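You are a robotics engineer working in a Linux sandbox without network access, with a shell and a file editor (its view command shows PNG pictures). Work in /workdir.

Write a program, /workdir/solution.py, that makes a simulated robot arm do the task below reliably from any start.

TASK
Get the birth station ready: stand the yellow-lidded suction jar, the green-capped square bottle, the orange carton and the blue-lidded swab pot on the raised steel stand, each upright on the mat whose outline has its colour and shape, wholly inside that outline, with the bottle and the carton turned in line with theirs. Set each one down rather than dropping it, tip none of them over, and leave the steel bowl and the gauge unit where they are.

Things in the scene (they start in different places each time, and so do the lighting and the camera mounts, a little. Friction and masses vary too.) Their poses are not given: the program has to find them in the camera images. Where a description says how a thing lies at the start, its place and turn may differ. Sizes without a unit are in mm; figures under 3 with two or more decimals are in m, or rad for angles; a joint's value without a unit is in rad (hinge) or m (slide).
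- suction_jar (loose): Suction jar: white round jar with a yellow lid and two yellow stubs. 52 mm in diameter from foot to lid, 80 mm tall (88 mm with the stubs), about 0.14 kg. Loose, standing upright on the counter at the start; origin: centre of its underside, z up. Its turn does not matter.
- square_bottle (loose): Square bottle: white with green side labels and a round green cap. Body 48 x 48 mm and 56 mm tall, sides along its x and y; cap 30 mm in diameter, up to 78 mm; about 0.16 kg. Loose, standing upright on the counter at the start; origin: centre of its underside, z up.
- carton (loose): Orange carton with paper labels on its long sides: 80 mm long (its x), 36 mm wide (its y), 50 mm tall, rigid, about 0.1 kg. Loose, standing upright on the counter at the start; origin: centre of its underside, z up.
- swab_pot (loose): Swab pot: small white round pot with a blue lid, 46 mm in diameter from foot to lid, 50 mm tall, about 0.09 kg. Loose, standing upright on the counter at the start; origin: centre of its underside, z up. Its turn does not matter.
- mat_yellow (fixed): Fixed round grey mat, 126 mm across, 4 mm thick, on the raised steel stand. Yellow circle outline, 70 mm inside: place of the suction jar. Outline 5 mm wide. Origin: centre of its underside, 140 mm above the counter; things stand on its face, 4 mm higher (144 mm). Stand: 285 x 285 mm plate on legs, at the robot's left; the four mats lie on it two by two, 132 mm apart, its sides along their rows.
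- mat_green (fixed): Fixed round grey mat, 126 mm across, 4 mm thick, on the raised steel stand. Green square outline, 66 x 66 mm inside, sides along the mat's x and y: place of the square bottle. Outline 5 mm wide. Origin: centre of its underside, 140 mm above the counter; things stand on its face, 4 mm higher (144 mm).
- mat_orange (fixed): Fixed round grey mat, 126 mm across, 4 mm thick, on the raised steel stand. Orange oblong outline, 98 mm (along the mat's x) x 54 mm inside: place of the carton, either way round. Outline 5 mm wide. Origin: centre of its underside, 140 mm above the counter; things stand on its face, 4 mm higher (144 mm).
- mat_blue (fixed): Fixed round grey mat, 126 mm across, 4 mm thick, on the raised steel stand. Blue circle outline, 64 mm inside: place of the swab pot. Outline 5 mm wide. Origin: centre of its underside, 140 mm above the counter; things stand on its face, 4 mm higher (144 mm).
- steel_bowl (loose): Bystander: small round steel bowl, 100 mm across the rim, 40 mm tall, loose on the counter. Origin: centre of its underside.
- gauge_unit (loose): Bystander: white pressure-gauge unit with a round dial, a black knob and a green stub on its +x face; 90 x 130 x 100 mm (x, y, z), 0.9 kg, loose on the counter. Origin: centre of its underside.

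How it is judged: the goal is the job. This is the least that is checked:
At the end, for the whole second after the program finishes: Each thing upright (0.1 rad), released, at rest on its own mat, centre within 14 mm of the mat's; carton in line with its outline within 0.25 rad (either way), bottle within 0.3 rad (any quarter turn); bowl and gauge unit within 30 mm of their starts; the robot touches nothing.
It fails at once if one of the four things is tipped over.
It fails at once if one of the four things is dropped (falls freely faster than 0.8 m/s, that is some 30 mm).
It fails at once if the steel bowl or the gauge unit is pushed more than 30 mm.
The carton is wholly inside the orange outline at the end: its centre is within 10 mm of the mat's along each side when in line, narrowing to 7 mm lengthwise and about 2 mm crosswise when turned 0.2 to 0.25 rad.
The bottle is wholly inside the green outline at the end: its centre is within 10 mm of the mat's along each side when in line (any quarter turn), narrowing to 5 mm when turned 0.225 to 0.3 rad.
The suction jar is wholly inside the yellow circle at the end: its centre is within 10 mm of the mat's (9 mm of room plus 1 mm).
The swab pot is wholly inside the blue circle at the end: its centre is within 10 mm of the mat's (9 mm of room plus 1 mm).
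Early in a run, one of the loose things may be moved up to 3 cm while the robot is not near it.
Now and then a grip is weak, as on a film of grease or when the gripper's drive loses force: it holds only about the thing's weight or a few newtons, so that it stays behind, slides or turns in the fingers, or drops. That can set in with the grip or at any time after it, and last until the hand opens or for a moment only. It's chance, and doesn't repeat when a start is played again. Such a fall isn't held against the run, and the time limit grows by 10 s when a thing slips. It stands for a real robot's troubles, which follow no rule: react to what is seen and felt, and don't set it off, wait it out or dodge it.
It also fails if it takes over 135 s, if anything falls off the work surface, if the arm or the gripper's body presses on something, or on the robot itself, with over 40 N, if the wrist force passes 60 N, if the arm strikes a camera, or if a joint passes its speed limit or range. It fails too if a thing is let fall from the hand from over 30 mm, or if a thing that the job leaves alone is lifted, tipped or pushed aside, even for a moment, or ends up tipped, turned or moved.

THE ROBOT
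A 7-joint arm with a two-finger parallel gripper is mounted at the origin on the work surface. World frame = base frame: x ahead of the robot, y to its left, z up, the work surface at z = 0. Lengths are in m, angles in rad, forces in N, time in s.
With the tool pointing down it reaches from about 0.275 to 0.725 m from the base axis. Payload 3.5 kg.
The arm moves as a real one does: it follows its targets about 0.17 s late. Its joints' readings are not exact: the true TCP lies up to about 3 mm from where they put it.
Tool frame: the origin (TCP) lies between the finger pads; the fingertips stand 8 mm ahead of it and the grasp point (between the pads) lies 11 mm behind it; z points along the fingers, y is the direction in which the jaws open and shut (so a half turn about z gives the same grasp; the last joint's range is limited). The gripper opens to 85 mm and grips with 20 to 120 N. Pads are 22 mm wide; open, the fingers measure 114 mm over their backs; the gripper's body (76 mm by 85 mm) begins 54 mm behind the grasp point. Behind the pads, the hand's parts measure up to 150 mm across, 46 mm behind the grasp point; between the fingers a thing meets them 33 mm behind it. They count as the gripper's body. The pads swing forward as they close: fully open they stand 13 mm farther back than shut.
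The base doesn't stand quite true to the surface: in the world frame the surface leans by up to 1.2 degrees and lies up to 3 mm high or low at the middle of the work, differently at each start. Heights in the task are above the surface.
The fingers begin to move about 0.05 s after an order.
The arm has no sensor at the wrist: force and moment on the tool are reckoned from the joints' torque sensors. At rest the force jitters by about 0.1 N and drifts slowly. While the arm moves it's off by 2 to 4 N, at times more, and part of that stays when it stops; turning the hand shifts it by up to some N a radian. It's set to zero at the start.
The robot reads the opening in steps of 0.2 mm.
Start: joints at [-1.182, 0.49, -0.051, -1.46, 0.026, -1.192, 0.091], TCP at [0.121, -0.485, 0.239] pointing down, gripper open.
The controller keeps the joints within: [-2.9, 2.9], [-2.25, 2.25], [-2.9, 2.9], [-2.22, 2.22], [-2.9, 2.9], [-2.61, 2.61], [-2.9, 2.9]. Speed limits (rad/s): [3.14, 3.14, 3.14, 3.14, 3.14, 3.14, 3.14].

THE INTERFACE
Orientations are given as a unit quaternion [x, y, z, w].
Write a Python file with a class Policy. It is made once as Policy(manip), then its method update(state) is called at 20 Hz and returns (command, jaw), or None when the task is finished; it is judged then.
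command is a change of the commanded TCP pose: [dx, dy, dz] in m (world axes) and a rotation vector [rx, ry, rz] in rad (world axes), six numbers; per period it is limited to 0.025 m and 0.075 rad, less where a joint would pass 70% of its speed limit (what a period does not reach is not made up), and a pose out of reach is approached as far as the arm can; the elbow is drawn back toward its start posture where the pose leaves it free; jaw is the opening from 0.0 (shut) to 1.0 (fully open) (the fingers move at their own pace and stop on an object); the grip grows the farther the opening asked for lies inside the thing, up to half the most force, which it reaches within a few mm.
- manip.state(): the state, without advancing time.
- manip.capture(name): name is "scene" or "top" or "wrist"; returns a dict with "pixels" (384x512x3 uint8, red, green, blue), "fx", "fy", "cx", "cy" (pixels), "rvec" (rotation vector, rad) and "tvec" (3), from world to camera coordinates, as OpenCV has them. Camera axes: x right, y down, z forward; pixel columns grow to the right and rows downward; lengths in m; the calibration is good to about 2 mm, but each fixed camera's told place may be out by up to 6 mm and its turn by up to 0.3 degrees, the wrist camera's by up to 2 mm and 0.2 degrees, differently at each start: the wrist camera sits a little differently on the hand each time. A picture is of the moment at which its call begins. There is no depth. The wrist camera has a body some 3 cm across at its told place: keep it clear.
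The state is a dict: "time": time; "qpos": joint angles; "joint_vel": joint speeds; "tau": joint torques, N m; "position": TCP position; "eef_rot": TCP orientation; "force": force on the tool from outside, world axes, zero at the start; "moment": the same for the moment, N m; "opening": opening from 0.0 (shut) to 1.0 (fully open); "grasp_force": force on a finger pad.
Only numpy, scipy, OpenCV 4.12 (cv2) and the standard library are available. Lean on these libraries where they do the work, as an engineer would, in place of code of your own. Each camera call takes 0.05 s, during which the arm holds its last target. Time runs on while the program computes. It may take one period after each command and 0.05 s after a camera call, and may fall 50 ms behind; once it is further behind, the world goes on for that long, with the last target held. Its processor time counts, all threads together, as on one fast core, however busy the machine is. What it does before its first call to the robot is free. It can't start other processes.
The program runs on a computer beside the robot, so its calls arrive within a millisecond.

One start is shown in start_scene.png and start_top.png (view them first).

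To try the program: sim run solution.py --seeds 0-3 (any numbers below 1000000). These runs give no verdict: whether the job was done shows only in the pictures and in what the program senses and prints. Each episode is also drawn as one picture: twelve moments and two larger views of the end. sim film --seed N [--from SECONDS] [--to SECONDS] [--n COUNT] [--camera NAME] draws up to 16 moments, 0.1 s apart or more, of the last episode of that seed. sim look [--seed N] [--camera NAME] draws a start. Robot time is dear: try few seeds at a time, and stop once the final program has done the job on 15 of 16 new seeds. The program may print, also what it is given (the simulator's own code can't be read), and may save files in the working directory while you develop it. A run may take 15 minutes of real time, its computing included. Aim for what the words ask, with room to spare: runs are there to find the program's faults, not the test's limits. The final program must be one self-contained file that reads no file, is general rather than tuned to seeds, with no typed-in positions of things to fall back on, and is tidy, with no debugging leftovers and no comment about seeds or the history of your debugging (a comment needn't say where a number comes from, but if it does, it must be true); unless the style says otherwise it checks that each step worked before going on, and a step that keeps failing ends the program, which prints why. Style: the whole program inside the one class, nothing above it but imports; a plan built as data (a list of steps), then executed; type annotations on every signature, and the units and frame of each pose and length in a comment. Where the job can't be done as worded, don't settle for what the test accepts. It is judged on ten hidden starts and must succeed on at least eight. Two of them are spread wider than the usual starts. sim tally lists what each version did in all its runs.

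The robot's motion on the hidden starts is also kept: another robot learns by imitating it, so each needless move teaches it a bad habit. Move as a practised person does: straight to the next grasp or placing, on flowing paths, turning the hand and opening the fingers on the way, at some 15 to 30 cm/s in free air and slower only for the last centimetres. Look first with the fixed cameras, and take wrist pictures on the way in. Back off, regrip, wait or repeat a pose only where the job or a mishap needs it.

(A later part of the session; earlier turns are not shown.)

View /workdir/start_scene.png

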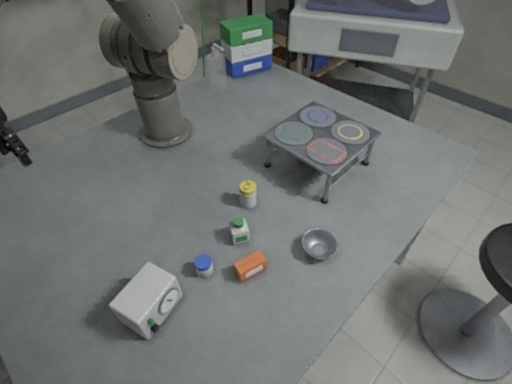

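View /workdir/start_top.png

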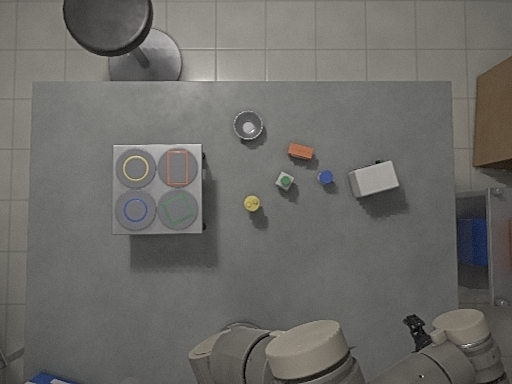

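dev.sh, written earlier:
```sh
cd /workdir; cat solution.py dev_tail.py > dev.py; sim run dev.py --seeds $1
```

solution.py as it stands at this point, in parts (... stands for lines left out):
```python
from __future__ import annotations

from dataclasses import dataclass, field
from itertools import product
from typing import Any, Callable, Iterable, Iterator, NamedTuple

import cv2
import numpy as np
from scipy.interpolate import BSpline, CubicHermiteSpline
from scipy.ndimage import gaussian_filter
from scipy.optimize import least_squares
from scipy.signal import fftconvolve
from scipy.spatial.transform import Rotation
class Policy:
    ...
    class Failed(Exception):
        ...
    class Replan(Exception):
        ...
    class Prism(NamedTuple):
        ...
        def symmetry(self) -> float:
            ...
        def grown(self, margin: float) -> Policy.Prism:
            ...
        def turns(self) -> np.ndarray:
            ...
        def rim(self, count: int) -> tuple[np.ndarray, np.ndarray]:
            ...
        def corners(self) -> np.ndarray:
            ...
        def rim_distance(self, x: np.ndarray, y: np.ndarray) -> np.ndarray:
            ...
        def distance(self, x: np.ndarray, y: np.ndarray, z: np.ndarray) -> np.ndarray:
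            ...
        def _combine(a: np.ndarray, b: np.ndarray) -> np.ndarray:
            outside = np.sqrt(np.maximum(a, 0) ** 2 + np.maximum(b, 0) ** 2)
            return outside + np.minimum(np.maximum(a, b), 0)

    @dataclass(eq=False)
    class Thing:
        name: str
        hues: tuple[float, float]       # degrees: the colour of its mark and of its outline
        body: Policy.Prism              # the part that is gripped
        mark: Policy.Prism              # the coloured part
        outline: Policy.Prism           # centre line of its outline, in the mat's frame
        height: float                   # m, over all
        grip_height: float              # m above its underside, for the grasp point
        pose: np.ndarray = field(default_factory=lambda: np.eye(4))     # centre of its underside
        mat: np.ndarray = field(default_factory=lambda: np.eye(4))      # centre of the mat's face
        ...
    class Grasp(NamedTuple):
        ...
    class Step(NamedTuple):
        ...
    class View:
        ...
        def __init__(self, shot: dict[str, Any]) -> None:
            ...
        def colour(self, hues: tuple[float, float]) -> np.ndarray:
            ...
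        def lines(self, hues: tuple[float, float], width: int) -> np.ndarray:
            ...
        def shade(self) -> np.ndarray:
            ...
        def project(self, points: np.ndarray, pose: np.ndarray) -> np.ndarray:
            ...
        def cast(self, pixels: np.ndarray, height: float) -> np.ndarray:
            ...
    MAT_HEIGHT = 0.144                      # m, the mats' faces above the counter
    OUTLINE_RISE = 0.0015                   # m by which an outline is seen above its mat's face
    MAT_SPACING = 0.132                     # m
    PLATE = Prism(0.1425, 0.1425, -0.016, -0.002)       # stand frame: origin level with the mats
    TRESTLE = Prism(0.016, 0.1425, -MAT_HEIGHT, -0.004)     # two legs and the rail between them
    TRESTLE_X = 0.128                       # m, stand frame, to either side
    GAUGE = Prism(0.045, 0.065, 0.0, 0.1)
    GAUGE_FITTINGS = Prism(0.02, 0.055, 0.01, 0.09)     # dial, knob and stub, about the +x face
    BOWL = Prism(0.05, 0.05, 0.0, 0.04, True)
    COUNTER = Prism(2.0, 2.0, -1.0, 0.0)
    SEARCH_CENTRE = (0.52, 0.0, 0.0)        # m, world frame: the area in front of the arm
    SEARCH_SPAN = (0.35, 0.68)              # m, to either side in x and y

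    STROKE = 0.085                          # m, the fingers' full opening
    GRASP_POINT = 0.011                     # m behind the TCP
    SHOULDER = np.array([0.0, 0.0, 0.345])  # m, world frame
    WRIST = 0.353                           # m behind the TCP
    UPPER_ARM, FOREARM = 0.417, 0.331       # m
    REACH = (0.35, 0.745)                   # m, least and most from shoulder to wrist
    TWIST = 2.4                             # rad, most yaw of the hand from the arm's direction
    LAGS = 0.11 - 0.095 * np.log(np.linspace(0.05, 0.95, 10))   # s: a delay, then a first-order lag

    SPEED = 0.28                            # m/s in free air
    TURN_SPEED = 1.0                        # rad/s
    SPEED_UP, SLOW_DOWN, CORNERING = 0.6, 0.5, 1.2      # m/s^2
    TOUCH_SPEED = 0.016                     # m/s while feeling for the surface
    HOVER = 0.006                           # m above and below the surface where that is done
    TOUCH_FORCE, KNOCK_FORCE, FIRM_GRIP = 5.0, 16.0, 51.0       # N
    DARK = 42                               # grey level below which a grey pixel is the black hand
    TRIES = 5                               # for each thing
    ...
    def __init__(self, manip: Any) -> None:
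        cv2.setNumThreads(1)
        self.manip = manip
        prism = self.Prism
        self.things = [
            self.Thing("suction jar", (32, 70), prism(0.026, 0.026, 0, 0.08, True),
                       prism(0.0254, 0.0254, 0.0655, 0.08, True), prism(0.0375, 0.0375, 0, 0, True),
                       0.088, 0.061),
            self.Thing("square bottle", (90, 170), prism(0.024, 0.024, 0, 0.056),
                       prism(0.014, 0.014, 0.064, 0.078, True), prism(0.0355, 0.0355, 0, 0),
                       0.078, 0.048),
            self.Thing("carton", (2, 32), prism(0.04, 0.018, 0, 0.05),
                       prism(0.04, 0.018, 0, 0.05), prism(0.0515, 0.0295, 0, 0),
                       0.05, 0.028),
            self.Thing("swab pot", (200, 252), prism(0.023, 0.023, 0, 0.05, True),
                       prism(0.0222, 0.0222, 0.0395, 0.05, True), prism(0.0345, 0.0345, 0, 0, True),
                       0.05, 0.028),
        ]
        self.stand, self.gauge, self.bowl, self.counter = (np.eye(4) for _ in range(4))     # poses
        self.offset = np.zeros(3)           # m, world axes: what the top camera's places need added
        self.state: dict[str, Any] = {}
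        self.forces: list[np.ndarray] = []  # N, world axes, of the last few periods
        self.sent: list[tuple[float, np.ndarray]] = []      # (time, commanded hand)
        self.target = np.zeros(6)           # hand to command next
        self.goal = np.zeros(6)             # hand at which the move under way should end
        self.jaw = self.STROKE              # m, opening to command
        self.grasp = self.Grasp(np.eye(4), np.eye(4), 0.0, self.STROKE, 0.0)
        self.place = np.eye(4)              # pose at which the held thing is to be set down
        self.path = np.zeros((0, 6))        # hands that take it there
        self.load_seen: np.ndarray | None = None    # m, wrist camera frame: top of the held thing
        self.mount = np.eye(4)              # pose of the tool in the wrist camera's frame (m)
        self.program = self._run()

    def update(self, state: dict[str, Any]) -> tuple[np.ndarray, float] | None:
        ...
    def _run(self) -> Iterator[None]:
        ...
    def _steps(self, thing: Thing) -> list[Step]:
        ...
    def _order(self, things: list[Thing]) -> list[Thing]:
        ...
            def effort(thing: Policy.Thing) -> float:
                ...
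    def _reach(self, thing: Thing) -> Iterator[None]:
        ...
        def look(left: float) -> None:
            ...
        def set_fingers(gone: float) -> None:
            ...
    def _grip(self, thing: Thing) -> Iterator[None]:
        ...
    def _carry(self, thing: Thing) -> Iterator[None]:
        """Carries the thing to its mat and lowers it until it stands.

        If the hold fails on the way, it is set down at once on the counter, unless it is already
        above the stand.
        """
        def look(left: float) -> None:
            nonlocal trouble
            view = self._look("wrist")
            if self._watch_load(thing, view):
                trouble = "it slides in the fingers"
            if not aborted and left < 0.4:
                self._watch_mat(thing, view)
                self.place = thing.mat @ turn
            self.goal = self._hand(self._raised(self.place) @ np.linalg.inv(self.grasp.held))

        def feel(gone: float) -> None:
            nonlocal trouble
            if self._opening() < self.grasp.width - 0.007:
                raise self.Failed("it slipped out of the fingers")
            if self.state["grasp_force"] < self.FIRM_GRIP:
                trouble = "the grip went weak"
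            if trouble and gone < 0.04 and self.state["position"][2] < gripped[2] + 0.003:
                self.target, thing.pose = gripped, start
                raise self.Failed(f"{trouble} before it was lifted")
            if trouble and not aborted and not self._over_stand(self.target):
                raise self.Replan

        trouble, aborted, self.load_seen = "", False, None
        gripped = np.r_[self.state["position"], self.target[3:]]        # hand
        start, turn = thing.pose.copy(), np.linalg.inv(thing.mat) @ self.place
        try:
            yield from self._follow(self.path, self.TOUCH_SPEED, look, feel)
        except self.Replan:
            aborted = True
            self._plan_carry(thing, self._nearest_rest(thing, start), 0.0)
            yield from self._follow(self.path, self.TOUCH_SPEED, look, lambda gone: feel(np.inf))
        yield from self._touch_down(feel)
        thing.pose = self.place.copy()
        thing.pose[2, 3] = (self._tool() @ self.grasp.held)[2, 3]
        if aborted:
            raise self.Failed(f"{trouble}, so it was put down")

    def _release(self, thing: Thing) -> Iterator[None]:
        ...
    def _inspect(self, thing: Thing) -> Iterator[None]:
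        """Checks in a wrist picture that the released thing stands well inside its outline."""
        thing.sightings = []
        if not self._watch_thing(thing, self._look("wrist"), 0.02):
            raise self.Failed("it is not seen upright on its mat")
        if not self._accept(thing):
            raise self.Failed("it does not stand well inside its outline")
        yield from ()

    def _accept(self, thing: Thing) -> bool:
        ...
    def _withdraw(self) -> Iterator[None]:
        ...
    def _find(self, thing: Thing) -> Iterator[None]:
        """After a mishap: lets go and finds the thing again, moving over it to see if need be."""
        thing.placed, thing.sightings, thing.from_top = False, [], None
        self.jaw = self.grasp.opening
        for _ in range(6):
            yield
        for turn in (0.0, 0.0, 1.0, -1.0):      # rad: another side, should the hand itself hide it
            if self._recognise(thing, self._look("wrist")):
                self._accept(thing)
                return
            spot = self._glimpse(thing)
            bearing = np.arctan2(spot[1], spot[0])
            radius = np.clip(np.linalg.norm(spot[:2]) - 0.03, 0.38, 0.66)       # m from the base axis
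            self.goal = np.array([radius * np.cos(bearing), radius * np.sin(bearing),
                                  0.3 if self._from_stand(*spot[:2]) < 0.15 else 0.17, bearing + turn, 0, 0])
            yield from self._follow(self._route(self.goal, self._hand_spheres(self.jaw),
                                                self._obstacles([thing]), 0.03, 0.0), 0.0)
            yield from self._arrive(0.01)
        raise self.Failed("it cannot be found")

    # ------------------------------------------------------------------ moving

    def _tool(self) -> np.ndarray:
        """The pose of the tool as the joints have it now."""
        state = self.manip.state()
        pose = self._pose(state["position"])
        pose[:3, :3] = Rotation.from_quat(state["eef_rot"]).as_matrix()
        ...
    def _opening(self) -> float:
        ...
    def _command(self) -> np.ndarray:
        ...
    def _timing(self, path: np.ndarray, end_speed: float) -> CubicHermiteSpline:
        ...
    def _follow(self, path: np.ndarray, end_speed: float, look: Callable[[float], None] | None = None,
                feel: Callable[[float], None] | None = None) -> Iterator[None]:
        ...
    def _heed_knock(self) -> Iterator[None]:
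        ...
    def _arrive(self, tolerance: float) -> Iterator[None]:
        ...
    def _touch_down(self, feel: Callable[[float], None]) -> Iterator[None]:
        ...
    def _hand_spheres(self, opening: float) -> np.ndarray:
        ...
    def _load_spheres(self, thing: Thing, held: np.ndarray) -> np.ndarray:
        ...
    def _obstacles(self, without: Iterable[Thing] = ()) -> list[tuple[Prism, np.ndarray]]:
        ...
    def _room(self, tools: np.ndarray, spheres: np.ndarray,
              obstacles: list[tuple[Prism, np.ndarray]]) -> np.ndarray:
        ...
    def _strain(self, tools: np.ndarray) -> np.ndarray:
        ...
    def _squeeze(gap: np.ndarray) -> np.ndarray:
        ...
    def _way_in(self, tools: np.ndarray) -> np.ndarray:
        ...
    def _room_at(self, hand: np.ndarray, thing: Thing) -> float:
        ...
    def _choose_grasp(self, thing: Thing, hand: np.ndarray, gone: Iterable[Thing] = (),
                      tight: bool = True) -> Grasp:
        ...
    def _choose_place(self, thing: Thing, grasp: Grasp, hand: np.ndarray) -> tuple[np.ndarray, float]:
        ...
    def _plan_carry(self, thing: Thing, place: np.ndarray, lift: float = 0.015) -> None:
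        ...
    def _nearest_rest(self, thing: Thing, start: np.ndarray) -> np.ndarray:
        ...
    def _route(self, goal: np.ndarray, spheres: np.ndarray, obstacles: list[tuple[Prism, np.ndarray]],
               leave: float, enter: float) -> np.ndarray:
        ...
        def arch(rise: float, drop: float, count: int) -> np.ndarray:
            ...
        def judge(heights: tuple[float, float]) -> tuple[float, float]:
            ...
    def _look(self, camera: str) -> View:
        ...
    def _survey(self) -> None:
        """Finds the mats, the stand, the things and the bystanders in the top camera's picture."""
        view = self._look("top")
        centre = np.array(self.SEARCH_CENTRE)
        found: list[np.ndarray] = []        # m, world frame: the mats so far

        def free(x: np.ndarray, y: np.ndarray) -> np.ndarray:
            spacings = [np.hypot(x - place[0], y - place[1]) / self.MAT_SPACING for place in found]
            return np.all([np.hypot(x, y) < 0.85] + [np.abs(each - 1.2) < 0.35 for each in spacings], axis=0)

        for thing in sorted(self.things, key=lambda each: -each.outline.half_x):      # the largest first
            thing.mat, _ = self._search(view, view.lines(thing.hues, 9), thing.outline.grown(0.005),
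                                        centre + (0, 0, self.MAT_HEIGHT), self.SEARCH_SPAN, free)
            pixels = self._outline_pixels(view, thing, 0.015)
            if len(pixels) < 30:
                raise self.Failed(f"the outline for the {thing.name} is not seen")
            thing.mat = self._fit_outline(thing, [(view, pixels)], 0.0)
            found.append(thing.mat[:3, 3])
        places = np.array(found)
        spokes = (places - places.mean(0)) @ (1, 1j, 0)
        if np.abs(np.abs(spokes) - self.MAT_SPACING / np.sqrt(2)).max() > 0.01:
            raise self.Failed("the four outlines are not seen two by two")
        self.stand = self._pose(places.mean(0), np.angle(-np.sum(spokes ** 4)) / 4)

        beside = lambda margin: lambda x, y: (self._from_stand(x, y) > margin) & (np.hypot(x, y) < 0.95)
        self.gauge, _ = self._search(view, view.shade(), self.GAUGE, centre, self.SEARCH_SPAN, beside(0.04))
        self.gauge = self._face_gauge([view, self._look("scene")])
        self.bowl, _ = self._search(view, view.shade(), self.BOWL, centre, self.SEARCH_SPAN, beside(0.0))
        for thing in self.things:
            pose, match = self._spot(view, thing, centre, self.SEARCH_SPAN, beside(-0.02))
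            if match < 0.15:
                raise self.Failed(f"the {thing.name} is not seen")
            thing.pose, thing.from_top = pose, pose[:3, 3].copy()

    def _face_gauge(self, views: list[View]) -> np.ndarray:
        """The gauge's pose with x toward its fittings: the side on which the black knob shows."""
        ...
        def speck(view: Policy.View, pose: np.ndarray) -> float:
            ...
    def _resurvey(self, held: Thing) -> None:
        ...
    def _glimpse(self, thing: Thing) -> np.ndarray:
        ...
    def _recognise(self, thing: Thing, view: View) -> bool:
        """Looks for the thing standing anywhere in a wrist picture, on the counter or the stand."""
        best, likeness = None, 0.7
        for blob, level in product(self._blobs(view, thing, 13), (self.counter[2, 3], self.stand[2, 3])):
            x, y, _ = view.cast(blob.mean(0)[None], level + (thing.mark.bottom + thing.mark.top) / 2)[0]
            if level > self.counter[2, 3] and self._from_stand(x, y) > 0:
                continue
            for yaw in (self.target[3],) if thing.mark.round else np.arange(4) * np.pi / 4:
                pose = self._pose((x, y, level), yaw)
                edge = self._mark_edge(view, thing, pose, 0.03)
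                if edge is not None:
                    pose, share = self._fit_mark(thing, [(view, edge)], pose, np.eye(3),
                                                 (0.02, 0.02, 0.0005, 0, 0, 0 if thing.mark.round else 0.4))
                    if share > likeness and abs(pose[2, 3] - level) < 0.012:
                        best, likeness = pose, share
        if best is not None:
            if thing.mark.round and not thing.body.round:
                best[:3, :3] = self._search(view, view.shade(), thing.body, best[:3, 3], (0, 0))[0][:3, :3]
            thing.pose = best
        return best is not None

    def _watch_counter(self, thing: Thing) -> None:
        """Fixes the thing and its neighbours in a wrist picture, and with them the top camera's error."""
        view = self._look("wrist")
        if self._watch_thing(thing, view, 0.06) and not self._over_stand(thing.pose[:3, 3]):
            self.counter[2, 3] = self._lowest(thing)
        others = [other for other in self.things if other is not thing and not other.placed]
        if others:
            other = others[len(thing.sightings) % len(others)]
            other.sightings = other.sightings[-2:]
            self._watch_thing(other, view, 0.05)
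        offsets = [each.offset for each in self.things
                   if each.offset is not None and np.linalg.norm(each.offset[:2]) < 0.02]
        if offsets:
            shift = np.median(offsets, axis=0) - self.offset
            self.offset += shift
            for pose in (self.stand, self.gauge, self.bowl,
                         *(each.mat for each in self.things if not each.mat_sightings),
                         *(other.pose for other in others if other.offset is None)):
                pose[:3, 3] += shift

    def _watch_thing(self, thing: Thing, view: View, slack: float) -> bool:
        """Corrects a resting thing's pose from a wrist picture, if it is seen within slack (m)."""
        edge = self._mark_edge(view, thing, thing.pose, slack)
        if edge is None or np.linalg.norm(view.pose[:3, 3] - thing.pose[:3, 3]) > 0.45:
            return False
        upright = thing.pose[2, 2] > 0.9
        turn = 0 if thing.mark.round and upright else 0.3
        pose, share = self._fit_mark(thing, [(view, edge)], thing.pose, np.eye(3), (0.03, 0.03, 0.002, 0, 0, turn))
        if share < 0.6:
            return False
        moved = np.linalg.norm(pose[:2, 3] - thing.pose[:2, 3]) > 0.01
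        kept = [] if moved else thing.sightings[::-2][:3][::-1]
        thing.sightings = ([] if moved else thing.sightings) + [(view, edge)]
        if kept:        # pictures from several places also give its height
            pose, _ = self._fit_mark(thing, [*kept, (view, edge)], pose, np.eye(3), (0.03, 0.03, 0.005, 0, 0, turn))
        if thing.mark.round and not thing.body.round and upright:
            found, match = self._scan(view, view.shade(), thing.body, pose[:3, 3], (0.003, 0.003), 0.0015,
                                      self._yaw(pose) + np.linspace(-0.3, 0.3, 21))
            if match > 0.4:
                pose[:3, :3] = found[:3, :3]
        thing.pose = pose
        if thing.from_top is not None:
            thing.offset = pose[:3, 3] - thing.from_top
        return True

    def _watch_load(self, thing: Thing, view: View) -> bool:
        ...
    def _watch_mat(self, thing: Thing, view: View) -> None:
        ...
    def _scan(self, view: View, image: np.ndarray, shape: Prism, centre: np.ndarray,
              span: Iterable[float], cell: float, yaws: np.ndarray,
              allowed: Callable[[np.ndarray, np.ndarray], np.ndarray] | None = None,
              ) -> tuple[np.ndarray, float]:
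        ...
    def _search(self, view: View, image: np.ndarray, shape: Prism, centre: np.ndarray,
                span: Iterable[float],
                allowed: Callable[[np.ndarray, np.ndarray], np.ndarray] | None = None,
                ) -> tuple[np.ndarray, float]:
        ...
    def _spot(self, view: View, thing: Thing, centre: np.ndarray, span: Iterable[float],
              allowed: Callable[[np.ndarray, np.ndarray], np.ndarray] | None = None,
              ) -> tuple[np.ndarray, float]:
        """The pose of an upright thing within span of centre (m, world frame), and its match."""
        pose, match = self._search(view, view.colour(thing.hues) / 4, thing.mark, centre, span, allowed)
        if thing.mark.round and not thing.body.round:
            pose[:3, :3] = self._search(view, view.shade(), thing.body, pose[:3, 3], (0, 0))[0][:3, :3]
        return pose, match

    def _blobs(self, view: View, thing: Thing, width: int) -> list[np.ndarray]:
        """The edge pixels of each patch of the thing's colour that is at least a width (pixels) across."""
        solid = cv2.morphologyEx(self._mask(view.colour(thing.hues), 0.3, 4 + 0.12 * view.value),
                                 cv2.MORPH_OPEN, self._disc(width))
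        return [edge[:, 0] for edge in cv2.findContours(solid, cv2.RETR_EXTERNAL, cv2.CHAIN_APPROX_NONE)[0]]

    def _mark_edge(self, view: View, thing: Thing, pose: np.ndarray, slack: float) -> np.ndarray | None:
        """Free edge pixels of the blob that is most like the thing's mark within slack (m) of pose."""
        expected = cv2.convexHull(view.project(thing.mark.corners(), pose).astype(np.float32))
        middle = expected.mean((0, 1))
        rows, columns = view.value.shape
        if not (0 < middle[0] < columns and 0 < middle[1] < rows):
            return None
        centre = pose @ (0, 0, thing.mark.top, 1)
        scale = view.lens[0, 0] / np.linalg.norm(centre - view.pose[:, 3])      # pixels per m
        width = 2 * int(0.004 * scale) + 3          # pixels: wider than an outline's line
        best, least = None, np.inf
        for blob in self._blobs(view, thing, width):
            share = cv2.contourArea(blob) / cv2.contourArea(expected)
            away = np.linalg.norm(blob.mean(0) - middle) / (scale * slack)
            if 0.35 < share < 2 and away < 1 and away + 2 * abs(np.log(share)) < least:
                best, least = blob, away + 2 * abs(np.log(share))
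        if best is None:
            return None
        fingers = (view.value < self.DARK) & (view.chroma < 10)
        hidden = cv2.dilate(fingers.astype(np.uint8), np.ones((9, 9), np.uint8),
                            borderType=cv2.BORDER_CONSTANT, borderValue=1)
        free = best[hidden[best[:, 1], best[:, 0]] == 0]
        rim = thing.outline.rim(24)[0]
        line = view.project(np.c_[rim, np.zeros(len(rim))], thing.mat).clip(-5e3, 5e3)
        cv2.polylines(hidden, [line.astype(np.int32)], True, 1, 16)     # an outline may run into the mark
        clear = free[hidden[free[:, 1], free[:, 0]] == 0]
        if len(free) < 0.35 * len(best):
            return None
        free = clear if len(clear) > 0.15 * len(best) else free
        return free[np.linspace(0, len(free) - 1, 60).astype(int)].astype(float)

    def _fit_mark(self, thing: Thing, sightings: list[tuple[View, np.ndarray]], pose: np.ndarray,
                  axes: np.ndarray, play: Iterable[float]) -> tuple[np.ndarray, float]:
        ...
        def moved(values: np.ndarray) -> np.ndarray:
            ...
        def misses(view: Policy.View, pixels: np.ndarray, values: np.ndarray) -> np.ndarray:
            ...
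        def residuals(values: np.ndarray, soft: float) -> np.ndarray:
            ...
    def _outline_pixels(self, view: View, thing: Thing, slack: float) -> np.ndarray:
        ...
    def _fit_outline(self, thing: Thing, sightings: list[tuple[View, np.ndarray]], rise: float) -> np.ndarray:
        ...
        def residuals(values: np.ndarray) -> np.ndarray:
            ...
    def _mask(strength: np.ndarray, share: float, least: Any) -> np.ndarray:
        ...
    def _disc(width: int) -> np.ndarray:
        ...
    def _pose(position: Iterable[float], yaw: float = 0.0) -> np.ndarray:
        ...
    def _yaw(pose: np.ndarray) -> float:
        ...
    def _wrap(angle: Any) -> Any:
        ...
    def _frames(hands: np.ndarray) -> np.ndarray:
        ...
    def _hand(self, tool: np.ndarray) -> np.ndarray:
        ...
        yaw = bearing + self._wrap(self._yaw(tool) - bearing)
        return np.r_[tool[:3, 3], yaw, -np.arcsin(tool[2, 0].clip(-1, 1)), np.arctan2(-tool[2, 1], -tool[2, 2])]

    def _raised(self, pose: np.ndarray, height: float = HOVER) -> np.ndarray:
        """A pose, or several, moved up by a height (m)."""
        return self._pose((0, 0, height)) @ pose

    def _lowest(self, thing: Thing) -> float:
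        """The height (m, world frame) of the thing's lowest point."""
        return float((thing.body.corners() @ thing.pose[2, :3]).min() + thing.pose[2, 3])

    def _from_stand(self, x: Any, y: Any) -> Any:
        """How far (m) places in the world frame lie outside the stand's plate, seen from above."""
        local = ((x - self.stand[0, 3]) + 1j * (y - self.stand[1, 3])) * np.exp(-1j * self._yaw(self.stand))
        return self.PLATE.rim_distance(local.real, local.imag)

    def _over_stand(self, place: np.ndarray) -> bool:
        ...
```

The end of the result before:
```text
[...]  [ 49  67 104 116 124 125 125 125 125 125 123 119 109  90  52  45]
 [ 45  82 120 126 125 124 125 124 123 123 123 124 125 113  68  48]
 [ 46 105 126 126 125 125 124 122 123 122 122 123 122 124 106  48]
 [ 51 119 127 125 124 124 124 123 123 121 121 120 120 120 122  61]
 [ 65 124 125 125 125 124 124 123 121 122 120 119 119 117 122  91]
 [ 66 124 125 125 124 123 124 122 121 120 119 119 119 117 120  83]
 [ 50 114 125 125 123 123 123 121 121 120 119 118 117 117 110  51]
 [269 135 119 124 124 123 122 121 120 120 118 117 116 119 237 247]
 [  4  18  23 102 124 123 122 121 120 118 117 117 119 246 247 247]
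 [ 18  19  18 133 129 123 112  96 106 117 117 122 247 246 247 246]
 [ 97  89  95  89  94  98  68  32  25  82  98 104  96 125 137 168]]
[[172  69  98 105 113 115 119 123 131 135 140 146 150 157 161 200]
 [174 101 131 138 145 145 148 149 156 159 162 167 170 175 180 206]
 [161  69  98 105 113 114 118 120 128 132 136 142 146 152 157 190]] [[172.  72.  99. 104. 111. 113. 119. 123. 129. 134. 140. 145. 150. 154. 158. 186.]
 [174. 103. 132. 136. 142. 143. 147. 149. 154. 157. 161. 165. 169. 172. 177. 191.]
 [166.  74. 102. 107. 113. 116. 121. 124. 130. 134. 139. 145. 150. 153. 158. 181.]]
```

```bash
cd /workdir && cat > t9.py <<'E'
import sys,pickle,glob,numpy as np,cv2,collections
from solution import Policy
from scipy.spatial.transform import Rotation as R
p=Policy(None)
res=collections.defaultdict(list)
K=[0.12,0.08,0.05,0.03]
for f in sorted(glob.glob('runs/*/0*.pkl')):
    tag,c,st,sh=pickle.load(open(f,'rb'))
    if c!='wrist' or '_' not in tag: continue
    name,act=tag.split('_')
    if act not in('grip','inspect') and not(act=='carry' and int(f[-8:-4])%3==0): continue
    t=[t for t in p.things if t.name.endswith(name)][0]; v=p.View(sh)
    M=R.from_quat(st['eef_rot']).as_matrix(); g=st['position']-0.011*M[:,2]
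    pose=p._pose(g-(0,0,t.grip_height),np.arctan2(M[1,0],M[0,0])); t.mat=pose.copy()
    out=[]
    for k in K:
        def blobs(view,thing,width):
            solid = cv2.morphologyEx(p._mask(view.colour(thing.hues), 0.3, 4 + k * view.value), cv2.MORPH_OPEN, p._disc(width))
            return [edge[:, 0] for edge in cv2.findContours(solid, cv2.RETR_EXTERNAL, cv2.CHAIN_APPROX_NONE)[0]]
        p._blobs=blobs
        e=p._mark_edge(v,t,pose,0.035)
        out.append(0 if e is None else p._fit_mark(t,[(v,e)],pose,np.eye(3),(0.03,0.03,0.01,0,0,0 if t.mark.round else .3))[1])
    res[name,act].append(out)
    if max(out)<0.7 and act!='carry': print(f,tag,np.round(out,2))
for k in sorted(res): a=np.array(res[k]); print(k,len(a),a.mean(0).round(2),(a<0.7).sum(0),a.min(0).round(2))
E
OMP_NUM_THREADS=1 python3 t9.py
```

```text
runs/1799218457921440708/0130.pkl carton_inspect [0.63 0.63 0.6  0.57]
runs/1799218458080985741/0115.pkl pot_inspect [0.55 0.55 0.55 0.55]
runs/1799218662638407348/0110.pkl carton_inspect [0.57 0.63 0.43 0.32]
runs/1799219021459337621/0101.pkl carton_grip [0.68 0.53 0.55 0.48]
('bottle', 'carry') 92 [0.89 0.96 0.99 0.98] [8 1 0 0] [0.   0.67 0.87 0.92]
('bottle', 'grip') 14 [0.88 0.96 0.99 0.99] [1 0 0 0] [0.55 0.75 0.97 0.95]
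('bottle', 'inspect') 17 [0.89 0.96 0.98 0.98] [1 0 0 0] [0.45 0.78 0.92 0.88]
('carton', 'carry') 83 [0.84 0.86 0.85 0.86] [14 10  9  9] [0.35 0.35 0.32 0.42]
('carton', 'grip') 15 [0.89 0.86 0.85 0.84] [1 2 3 3] [0.68 0.48 0.5  0.48]
('carton', 'inspect') 15 [0.89 0.89 0.86 0.82] [2 2 2 3] [0.57 0.63 0.43 0.32]
('jar', 'carry') 79 [0.95 0.94 0.94 0.9 ] [1 2 2 5] [0. 0. 0. 0.]
('jar', 'grip') 15 [0.97 0.98 0.98 0.96] [0 0 0 0] [0.92 0.92 0.92 0.87]
('jar', 'inspect') 20 [0.94 0.91 0.8  0.65] [ 0  0  5 10] [0.85 0.77 0.28 0.15]
('pot', 'carry') 78 [0.97 0.98 0.98 0.97] [0 0 0 1] [0.82 0.82 0.73 0.  ]
('pot', 'grip') 16 [0.96 0.99 0.99 0.99] [0 0 0 0] [0.9  0.97 0.97 0.95]
('pot', 'inspect') 17 [0.96 0.97 0.97 0.97] [1 1 1 1] [0.55 0.55 0.55 0.55]
```

```bash
cd /workdir && python3 - <<'E'
exec(open('/workdir/ed.py').read())
rep('''        body: Policy.Prism              # the part''','''        pale: float                     # least saturation that counts as that colour
        body: Policy.Prism              # the part''')
rep('(32, 70), prism','(32, 70), 0.1, prism'); rep('(90, 170), prism','(90, 170), 0.05, prism'); rep('(2, 32), prism','(2, 32), 0.12, prism'); rep('(200, 252), prism','(200, 252), 0.07, prism')
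rep('4 + 0.12 * view.value','4 + thing.pale * view.value')
save()
E
cat > t10.py <<'E'
import sys,pickle,glob,numpy as np,cv2
from solution import Policy
from scipy.spatial.transform import Rotation as R
p=Policy(None); ims=[]
for f in sys.argv[1:]:
    tag,c,st,sh=pickle.load(open(f,'rb')); name,act=tag.split('_')
    t=[t for t in p.things if t.name.endswith(name)][0]; v=p.View(sh)
    M=R.from_quat(st['eef_rot']).as_matrix(); g=st['position']-0.011*M[:,2]
    pose=p._pose(g-(0,0,t.grip_height),np.arctan2(M[1,0],M[0,0])); t.mat=pose.copy()
    e=p._mark_edge(v,t,pose,0.035); P,s=p._fit_mark(t,[(v,e)],pose,np.eye(3),(0.03,0.03,0.01,0,0,0 if t.mark.round else .3))
    m=cv2.resize(sh['pixels'][...,::-1],None,fx=2,fy=2,interpolation=cv2.INTER_NEAREST)
    for q in e: cv2.circle(m,(int(q[0]*2+1),int(q[1]*2+1)),2,(0,0,255),-1)
    h=cv2.convexHull((v.project(t.mark.corners(),P)*2+1).astype(np.int32)); cv2.polylines(m,[h],True,(255,0,0),1)
    ims.append(m[100:,280:760])
cv2.imwrite('z.png',np.hstack(ims))
E
python3 t10.py runs/1799218457921440708/0130.pkl runs/1799218458080985741/0115.pkl runs/1799218662638407348/0110.pkl runs/1799219021459337621/0101.pkl
```

View /workdir/z.png

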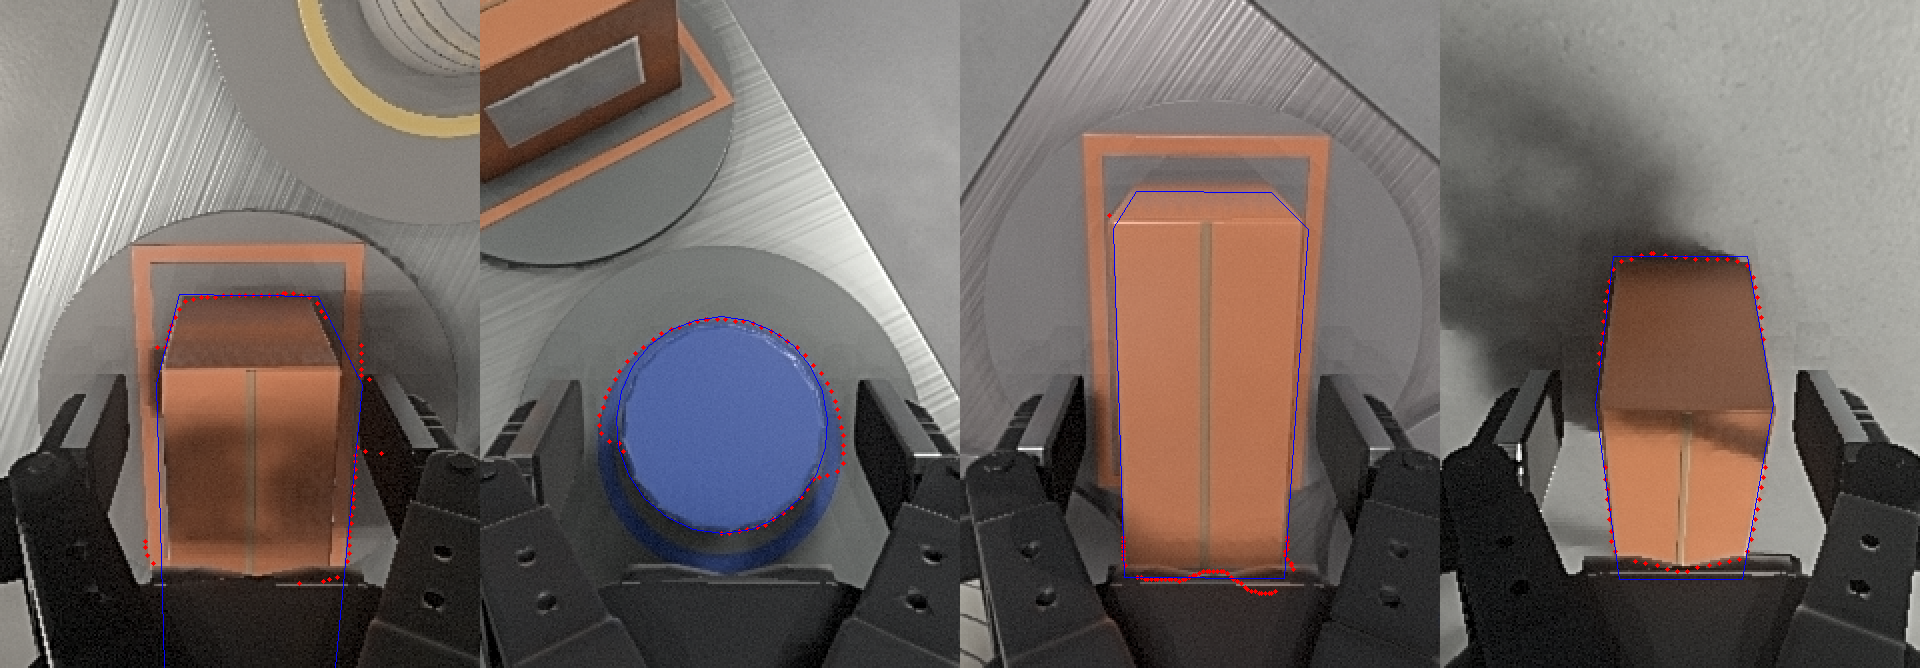

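```bash
cd /workdir && cat > t11.py <<'E'
import sys,pickle,glob,numpy as np,cv2
from solution import Policy
from scipy.spatial.transform import Rotation as R
p=Policy(None); ims=[]
np.set_printoptions(precision=4,suppress=True)
for d in sorted(glob.glob('runs/*'))[-12:]:
    for f in sorted(glob.glob(d+'/0*.pkl')):
        tag,c,st,sh=pickle.load(open(f,'rb'))
        if tag=='carton_inspect': break
    else: continue
    v=p.View(sh); T=p._pose(st['position']); T[:3,:3]=R.from_quat(st['eef_rot']).as_matrix()
    m=sh['pixels'][...,::-1].copy(); m=cv2.resize(m,None,fx=2,fy=2)
    for x,col in((0.03,(0,0,255)),(0.034,(0,255,0)),(0.038,(255,0,0))):
        q=v.project(np.array([[x,-.03,-.065],[x,.03,-.065]]),T)*2
        cv2.line(m,tuple(q[0].astype(int)),tuple(q[1].astype(int)),col,1)
    ims.append(m[560:,300:720])
while len(ims)%4: ims.append(ims[0]*0)
cv2.imwrite('/workdir/z.png',np.vstack([np.hstack(ims[i:i+4]) for i in range(0,len(ims),4)]))
E
python3 t11.py
```

View /workdir/z.png

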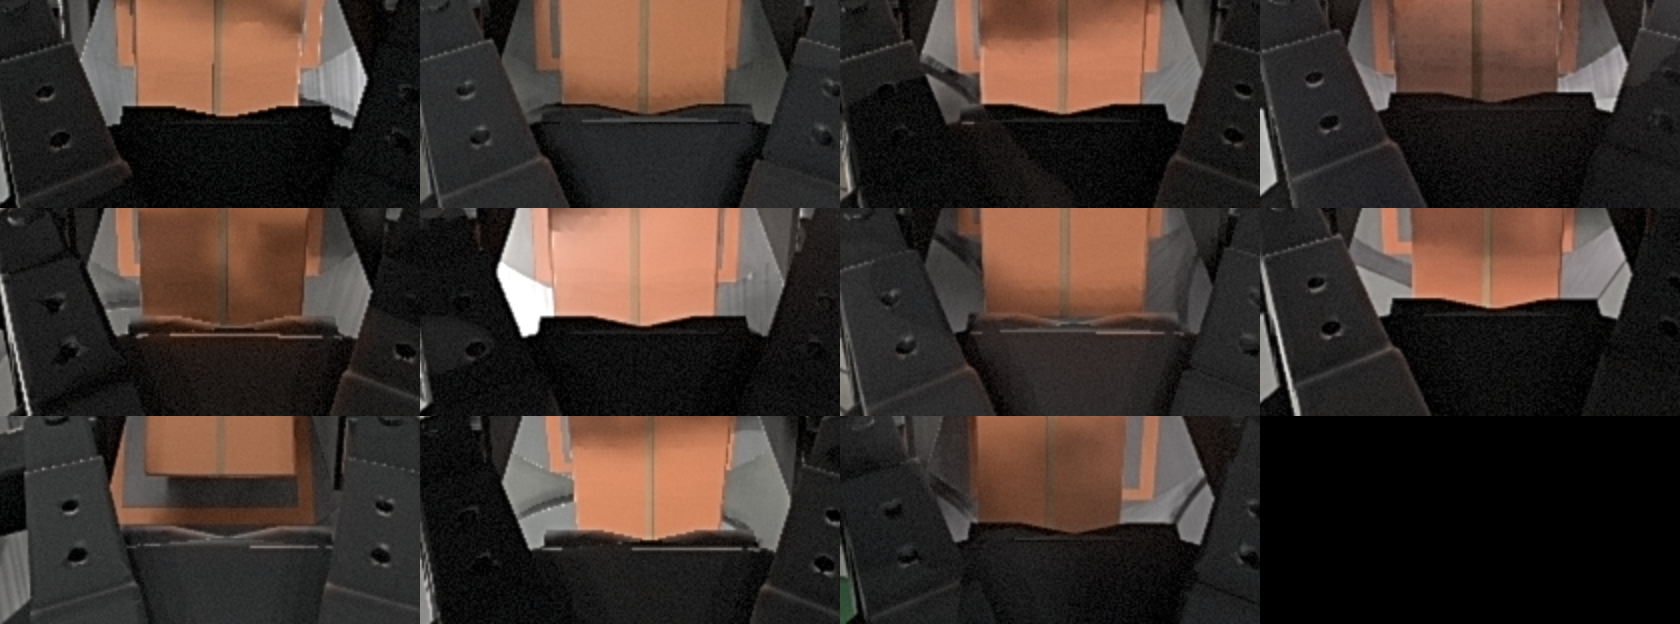

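```bash
cd /workdir && cat > t12.py <<'E'
import sys,pickle,glob,numpy as np,cv2
from solution import Policy
from scipy.spatial.transform import Rotation as R
p=Policy(None)
np.set_printoptions(precision=4,suppress=True)
rows=[333,331,332,327,334,334,333,325,335,337,333]; k=0
for d in sorted(glob.glob('runs/*'))[-12:]:
    for f in sorted(glob.glob(d+'/0*.pkl')):
        tag,c,st,sh=pickle.load(open(f,'rb'))
        if tag=='carton_inspect': break
    else: continue
    v=p.View(sh); T=p._pose(st['position']); T[:3,:3]=R.from_quat(st['eef_rot']).as_matrix()
    C=np.linalg.inv(T)@v.pose; ray=C[:3,:3]@np.linalg.inv(v.lens)@(256,rows[k],1); k+=1
    print(C[:3,3],[C[:3,3]+ray*(z-C[2,3])/ray[2] for z in(-.065,-.075)], v.project(np.array([[0.037,0,-0.075]]),T))
E
python3 t12.py
```

```text
[ 0.0733 -0.0035 -0.136 ] [array([ 0.0067, -0.0027, -0.065 ]), array([ 0.0161, -0.0028, -0.075 ])] [[267.8633 262.8789]]
[ 0.0733 -0.0035 -0.136 ] [array([ 0.0074, -0.0027, -0.065 ]), array([ 0.0167, -0.0028, -0.075 ])] [[267.8885 262.8706]]
[ 0.0733 -0.0035 -0.136 ] [array([ 0.0071, -0.0027, -0.065 ]), array([ 0.0164, -0.0028, -0.075 ])] [[267.8998 262.8817]]
[ 0.0733 -0.0035 -0.136 ] [array([ 0.0089, -0.0027, -0.065 ]), array([ 0.018 , -0.0028, -0.075 ])] [[267.8995 262.8747]]
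[ 0.0733 -0.0035 -0.136 ] [array([ 0.0063, -0.0027, -0.065 ]), array([ 0.0158, -0.0028, -0.075 ])] [[267.8594 262.878 ]]
[ 0.0733 -0.0035 -0.136 ] [array([ 0.0063, -0.0027, -0.065 ]), array([ 0.0158, -0.0028, -0.075 ])] [[267.8976 262.8778]]
[ 0.0733 -0.0035 -0.136 ] [array([ 0.0067, -0.0027, -0.065 ]), array([ 0.0161, -0.0028, -0.075 ])] [[267.8992 262.8824]]
[ 0.0733 -0.0035 -0.136 ] [array([ 0.0097, -0.0027, -0.065 ]), array([ 0.0187, -0.0028, -0.075 ])] [[267.8681 262.8809]]
[ 0.0733 -0.0035 -0.136 ] [array([ 0.0059, -0.0027, -0.065 ]), array([ 0.0154, -0.0028, -0.075 ])] [[267.8611 262.8815]]
[ 0.0733 -0.0035 -0.136 ] [array([ 0.0052, -0.0027, -0.065 ]), array([ 0.0148, -0.0028, -0.075 ])] [[267.8824 262.8765]]
[ 0.0733 -0.0035 -0.136 ] [array([ 0.0067, -0.0027, -0.065 ]), array([ 0.0161, -0.0028, -0.075 ])] [[267.8704 262.8847]]
```

```bash
cd /workdir && python3 - <<'E'
exec(open('/workdir/ed.py').read())
rep('''        fingers = (view.value < self.DARK) & (view.chroma < 10)
        hidden = cv2.dilate(fingers.astype(np.uint8), np.ones((9, 9), np.uint8),
''','''        hand = (view.value < self.DARK) & (view.chroma < 10)
        hand[int(view.project(self.PALM_EDGE, view.pose @ self.mount)[0, 1]):] = True
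        hidden = cv2.dilate(hand.astype(np.uint8), np.ones((9, 9), np.uint8),
''')
rep('''    SHOULDER = np''','''    PALM_EDGE = np.array([[0.018, 0.0, -0.075]])    # m, tool frame: ends the wrist camera's view
    SHOULDER = np''')
rep('''        yield from ()
''','''        yield from ()       # a step that takes no control period
''')
between('''        for turn in (0.0, 0.0, 1.0, -1.0):''','''    # ------------------------------------------------------------------ moving''','''        turns = [0.0, 1.0, -1.0]        # rad: other sides to look from, should the hand hide it
        while not self._recognise(thing, self._look("wrist")):
            if not turns:
                raise self.Failed("it is not found standing anywhere")
            spot = self._glimpse(thing)
            bearing = np.arctan2(spot[1], spot[0])
            radius = np.clip(np.linalg.norm(spot[:2]) - 0.03, 0.38, 0.66)       # m from the base axis
            height = 0.3 if self._from_stand(*spot[:2]) < 0.15 else 0.17        # m, world frame
            self.goal = np.array([radius * np.cos(bearing), radius * np.sin(bearing), height,
                                  bearing + turns.pop(0), 0, 0])
            yield from self._follow(self._route(self.goal, self._hand_spheres(self.jaw),
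                                                self._obstacles([thing]), 0.03, 0.0), 0.0)
            yield from self._arrive(0.01)
        self._accept(thing)

''')
rep('''        beside = lambda margin: lambda x, y: (self._from_stand(x, y) > margin) & (np.hypot(x, y) < 0.95)
        self.gauge, _ = self._search(view, view.shade(), self.GAUGE, centre, self.SEARCH_SPAN, beside(0.04))
        self.gauge = self._face_gauge([view, self._look("scene")])
        self.bowl, _ = self._search(view, view.shade(), self.BOWL, centre, self.SEARCH_SPAN, beside(0.0))
        for thing in self.things:
            pose, match = self._spot(view, thing, centre, self.SEARCH_SPAN, beside(-0.02))
''','''        def beside(margin: float, x: np.ndarray, y: np.ndarray) -> np.ndarray:
            return (self._from_stand(x, y) > margin) & (np.hypot(x, y) < 0.95)

        self.gauge, _ = self._search(view, view.shade(), self.GAUGE, centre, span, partial(beside, 0.04))
        self.gauge = self._face_gauge([view, self._look("scene")])
        self.bowl, _ = self._search(view, view.shade(), self.BOWL, centre, span, partial(beside, 0.0))
        for thing in self.things:
            pose, match = self._spot(view, thing, centre, span, partial(beside, -0.02))
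''')
rep('centre = np.array(self.SEARCH_CENTRE)','centre, span = np.array(self.SEARCH_CENTRE), self.SEARCH_SPAN')
rep('self.MAT_HEIGHT), self.SEARCH_SPAN, free)','self.MAT_HEIGHT), span, free)')
rep('from itertools import','from functools import partial\nfrom itertools import')
rep('''        upright = thing.pose[2, 2] > 0.9
        turn = 0 if thing.mark.round and upright else 0.3
''','''        turn = 0 if thing.mark.round else 0.3       # rad
''')
rep('and not thing.body.round and upright:','and not thing.body.round:')
rep('self._lowest(thing)','thing.pose[2, 3]')
between('    def _lowest(','    def _from_stand','')
save()
E
rm -rf runs/17992176* runs/17992180*; bash dev.sh 131,151,121,196 2>&1 | tail -90
```

```text
    25.9 s, carton: on its mat, 8.3 mm to spare
       25.90 carton_inspect hand [ 0.539  0.062  0.166 -0.714  0.4   -0.   ] cost 2.9 held [ 0.4 -0.9 24.3] n 1 4 ('err', array([ 0.5, -0.1, -1.5]), 0.6)
    All four things stand on their mats.
seed 151: ran (30.96 s, 1.31 s of it while the program computed)
  peaks (forces smoothed over 0.04 s; joint_speed as a share of its limit): {'wrist_N': 14.63, 'joint_speed': 0.51}
  printed:
    /workdir/runs/1799219538459258545
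       3.85 bottle_grip hand [ 0.448 -0.299  0.039 -0.584 -0.    -0.   ] cost 0.3 held [ 0.3 -0.  39.2] n 6 0 ('off', array([ 1.1, -2.1,  2.4]))
       7.05 bottle_carry hand [ 0.51   0.079  0.182 -0.878  0.    -0.   ] cost 0.3 held [ 0.3 -1.  39.2] n 6 6 dz -0.2
    7.3 s, square bottle: on its mat, 5.6 mm to spare
       7.30 bottle_inspect hand [ 0.51   0.079  0.182 -0.878  0.    -0.   ] cost 0.3 held [ 0.3 -1.  39.2] n 1 6 ('err', array([ 0.2, -3.4,  0.7]), 0.0)
       10.25 jar_grip hand [ 0.53  -0.216  0.051 -0.524  0.    -0.   ] cost 0.1 held [-1.  -0.  51.7] n 6 0 ('off', array([ 1.9, -2.8,  1.5]))
       13.65 jar_carry hand [ 0.636  0.217  0.194 -0.524  0.    -0.   ] cost 0.1 held [-1.  -0.9 51.7] n 6 6 dz -0.6
    13.9 s, suction jar: on its mat, 7.2 mm to spare
       13.90 jar_inspect hand [ 0.636  0.217  0.194 -0.524  0.    -0.   ] cost 0.1 held [-1.  -0.9 51.7] n 1 6 ('err', array([ 1.7,  0.6, -0.5]), 0.0)
       17.59 carton_grip hand [ 0.681 -0.17   0.02   1.414 -0.    -0.   ] cost 1.2 held [ 0.3 -0.  14.7] n 9 0 ('off', array([ 1.1, -5.4,  2. ]))
       20.14 carton_carry hand [ 0.642  0.083  0.161  0.732  0.    -0.   ] cost 1.2 held [ 0.3 -1.2 14.7] n 9 4 dz 2.0
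    20.4 s, carton: it is not seen upright on its mat
    22.6 s, carton: on its mat, 5.8 mm to spare
       found [0.643 0.086 0.146] [0. 0. 1.]
       25.06 pot_grip hand [ 0.678 -0.023  0.021  1.047 -0.4   -0.   ] cost 1.6 held [-14.7  -0.   20.4] n 8 0 ('off', array([ 1.1, -5.2,  1. ]))
       28.56 pot_carry hand [ 0.506  0.211  0.162  1.047 -0.4   -0.   ] cost 1.6 held [-14.7  -1.3  20.4] n 8 8 dz -2.9
    28.8 s, swab pot: on its mat, 7.0 mm to spare
       28.81 pot_inspect hand [ 0.506  0.211  0.162  1.047 -0.4   -0.   ] cost 1.6 held [-14.7  -1.3  20.4] n 1 8 ('err', array([ 0.9,  1.8, -2.3]), 0.0)
    All four things stand on their mats.
seed 121: ran (36.73 s, 1.27 s of it while the program computed)
  peaks (forces smoothed over 0.04 s; joint_speed as a share of its limit): {'wrist_N': 19.4, 'joint_speed': 0.59}
  printed:
    /workdir/runs/1799219538761382116
       3.88 bottle_grip hand [ 0.364 -0.222  0.039 -0.524 -0.    -0.   ] cost 0.3 held [ 0.8 -0.  37.1] n 7 0 ('off', array([3.9, 3.2, 1.9]))
       8.03 bottle_carry hand [ 0.424  0.411  0.187  0.258  0.    -0.   ] cost 0.3 held [ 0.8  1.  37.1] n 7 7 dz -0.3
    8.3 s, square bottle: on its mat, 4.8 mm to spare
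       8.28 bottle_inspect hand [ 0.424  0.411  0.187  0.258  0.    -0.   ] cost 0.3 held [ 0.8  1.  37.1] n 1 7 ('err', array([4.2, 0.2, 1.8]), -0.0)
       12.78 jar_grip hand [ 0.585 -0.299  0.051  0.262  0.    -0.   ] cost 0.1 held [-1.  -0.  50.3] n 5 0 ('off', array([6.3, 1. , 1.7]))
       16.38 jar_carry hand [ 0.56   0.282  0.199  0.262  0.    -0.   ] cost 0.1 held [-1.   1.2 50.3] n 5 6 dz 1.4
    16.6 s, suction jar: on its mat, 7.4 mm to spare
       16.62 jar_inspect hand [ 0.56   0.282  0.199  0.262  0.    -0.   ] cost 0.1 held [-1.   1.2 50.3] n 1 6 ('err', array([1.3, 1. , 1.4]), 0.0)
       20.32 pot_grip hand [ 0.668 -0.199  0.02   0.262  0.    -0.   ] cost 0.1 held [-0.8 -0.  17.9] n 7 0 ('off', array([6.6, 1.5, 1.7]))
       23.82 pot_carry hand [ 0.428  0.279  0.168  0.262  0.    -0.   ] cost 0.1 held [-0.8  1.1 17.9] n 7 4 dz -0.5
    24.1 s, swab pot: on its mat, 7.4 mm to spare
       24.07 pot_inspect hand [ 0.428  0.279  0.168  0.262  0.    -0.   ] cost 0.1 held [-0.8  1.1 17.9] n 1 4 ('err', array([1.4, 0.8, 0.6]), 0.0)
       28.98 carton_grip hand [ 0.542 -0.401  0.027  0.83  -0.6   -0.   ] cost 3.1 held [-9.6 -0.  27.9] n 8 0 ('off', array([6.2, 1.6, 1.7]))
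       34.33 carton_carry hand [ 0.549  0.412  0.179  0.161 -0.6   -0.   ] cost 3.1 held [-9.6  1.  27.9] n 8 10 dz 1.6
    34.6 s, carton: on its mat, 7.0 mm to spare
       34.58 carton_inspect hand [ 0.549  0.412  0.179  0.161 -0.6   -0.   ] cost 3.1 held [-9.6  1.  27.9] n 1 10 ('err', array([ 0.8, -1.6,  0.6]), 0.5)
    All four things stand on their mats.
seed 196: ran (59.06 s, 1.21 s of it while the program computed)
  peaks (forces smoothed over 0.04 s; joint_speed as a share of its limit): {'wrist_N': 19.37, 'joint_speed': 0.5}
  printed:
    /workdir/runs/1799219538435626875
       4.52 jar_grip hand [ 0.53  -0.167  0.049 -0.785 -0.    -0.   ] cost 0.3 held [-1.  -0.  52.4] n 5 0 ('off', array([-6.4,  2.9, -0.2]))
    4.7 s, suction jar: the grip went weak before it was lifted
       found [ 0.528 -0.168 -0.001] [0. 0. 1.]
       5.62 jar_grip hand [ 0.529 -0.169  0.049 -0.785 -0.    -0.   ] cost -0.3 held [-0.7 -0.  50.6] n 2 0 ('off', array([-6.4,  2.9, -0.2]))
       9.37 jar_carry hand [ 0.413  0.236  0.209 -0.524  0.    -0.   ] cost -0.3 held [-0.7  1.5 50.6] n 2 6 dz -6.1
    9.6 s, suction jar: it does not stand well inside its outline
       found [0.404 0.231 0.144] [0. 0. 1.]
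       13.42 jar_grip hand [ 0.405  0.232  0.199  0.498 -0.    -0.   ] cost 0.0 held [-0.9 -0.  50.9] n 4 6 ('off', array([-6.4,  2.9, -0.2]))
    13.6 s, suction jar: the grip went weak before it was lifted
       found [0.407 0.226 0.144] [0. 0. 1.]
       17.11 jar_grip hand [ 0.407  0.229  0.2    0.67  -0.    -0.   ] cost 0.0 held [-1.1 -0.  52.2] n 5 7 ('off', array([-6.4,  2.9, -0.2]))
       19.21 jar_carry hand [ 0.429  0.262  0.198  0.524  0.    -0.   ] cost 0.0 held [-1.1  1.3 52.2] n 5 13 dz -4.9
    19.5 s, suction jar: on its mat, 7.3 mm to spare
       19.46 jar_inspect hand [ 0.429  0.262  0.198  0.524  0.    -0.   ] cost 0.0 held [-1.1  1.3 52.2] n 1 13 ('err', array([ 1.7,  0.3, -2.5]), 30.0)
       23.26 pot_grip hand [ 0.619 -0.237  0.017  0.524 -0.    -0.   ] cost 0.1 held [-0.6 -0.  18.9] n 6 0 ('off', array([-4. ,  1.4, -0.2]))
       26.81 pot_carry hand [ 0.559  0.278  0.17   0.524 -0.    -0.   ] cost 0.1 held [-0.6  1.  18.9] n 6 4 dz -0.7
    27.1 s, swab pot: on its mat, 6.2 mm to spare
       27.06 pot_inspect hand [ 0.559  0.278  0.17   0.524 -0.    -0.   ] cost 0.1 held [-0.6  1.  18.9] n 1 4 ('err', array([2.5, 1.3, 0.8]), 0.0)
       30.01 carton_grip hand [ 0.536 -0.013  0.023 -0.455 -0.    -0.   ] cost 0.4 held [ 0.3 -0.  16.8] n 6 0 ('off', array([-4.1,  1.8, -0.3]))
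       34.06 carton_carry hand [ 0.412  0.394  0.174  0.051 -0.    -0.   ] cost 0.4 held [-0.5  1.9 24.2] n 6 9 dz -3.8
    34.3 s, carton: on its mat, 7.8 mm to spare
       34.31 carton_inspect hand [ 0.412  0.394  0.174  0.051 -0.    -0.   ] cost 0.4 held [-0.5  1.9 24.2] n 1 9 ('err', array([ 1. ,  1. , -3.1]), 0.3)
       38.81 bottle_grip hand [ 0.569 -0.327  0.037 -0.897 -0.    -0.   ] cost 0.9 held [-1.5 -0.  39.6] n 6 0 ('off', array([-3.8,  1.8, -0.3]))
       43.51 bottle_carry hand [ 0.542  0.409  0.193 -0.985  0.    -0.   ] cost 0.9 held [-1.5  1.7 39.6] n 6 7 dz 0.3
    43.8 s, square bottle: it is not seen upright on its mat
       found [0.54  0.403 0.144] [0. 0. 1.]
       48.21 bottle_grip hand [ 0.54   0.404  0.183  0.554 -0.    -0.   ] cost 0.0 held [ 0.7 -0.  34.4] n 4 7 ('off', array([-3.8,  1.8, -0.9]))
       51.16 bottle_carry hand [ 0.544  0.412  0.185  0.576 -0.131 -0.   ] cost 0.0 held [-6.8  1.4 30.9] n 4 13 dz -4.3
    51.4 s, square bottle: it is not seen upright on its mat
       found [0.548 0.413 0.143] [0. 0. 1.]
       54.66 bottle_grip hand [ 0.549  0.413  0.185  0.584 -0.    -0.   ] cost 0.0 held [ 0.2 -0.  36.7] n 4 13 ('off', array([-3.8,  1.8, -0.9]))
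       56.66 bottle_carry hand [ 0.542  0.409  0.186  0.593  0.    -0.   ] cost 0.0 held [ 0.2  1.2 36.7] n 4 16 dz -6.6
    56.9 s, square bottle: on its mat, 7.7 mm to spare
       56.91 bottle_inspect hand [ 0.542  0.409  0.186  0.593  0.    -0.   ] cost 0.0 held [ 0.2  1.2 36.7] n 1 16 ('err', array([ 1.3, -0.1, -5.1]), -0.0)
    All four things stand on their mats.
seed 121 drawn, picture: /workdir/pics/film_38_121.png
seed 131 drawn, picture: /workdir/pics/film_38_131.png
seed 151 drawn, picture: /workdir/pics/film_38_151.png
seed 196 drawn, picture: /workdir/pics/film_38_196.png
4 run
```

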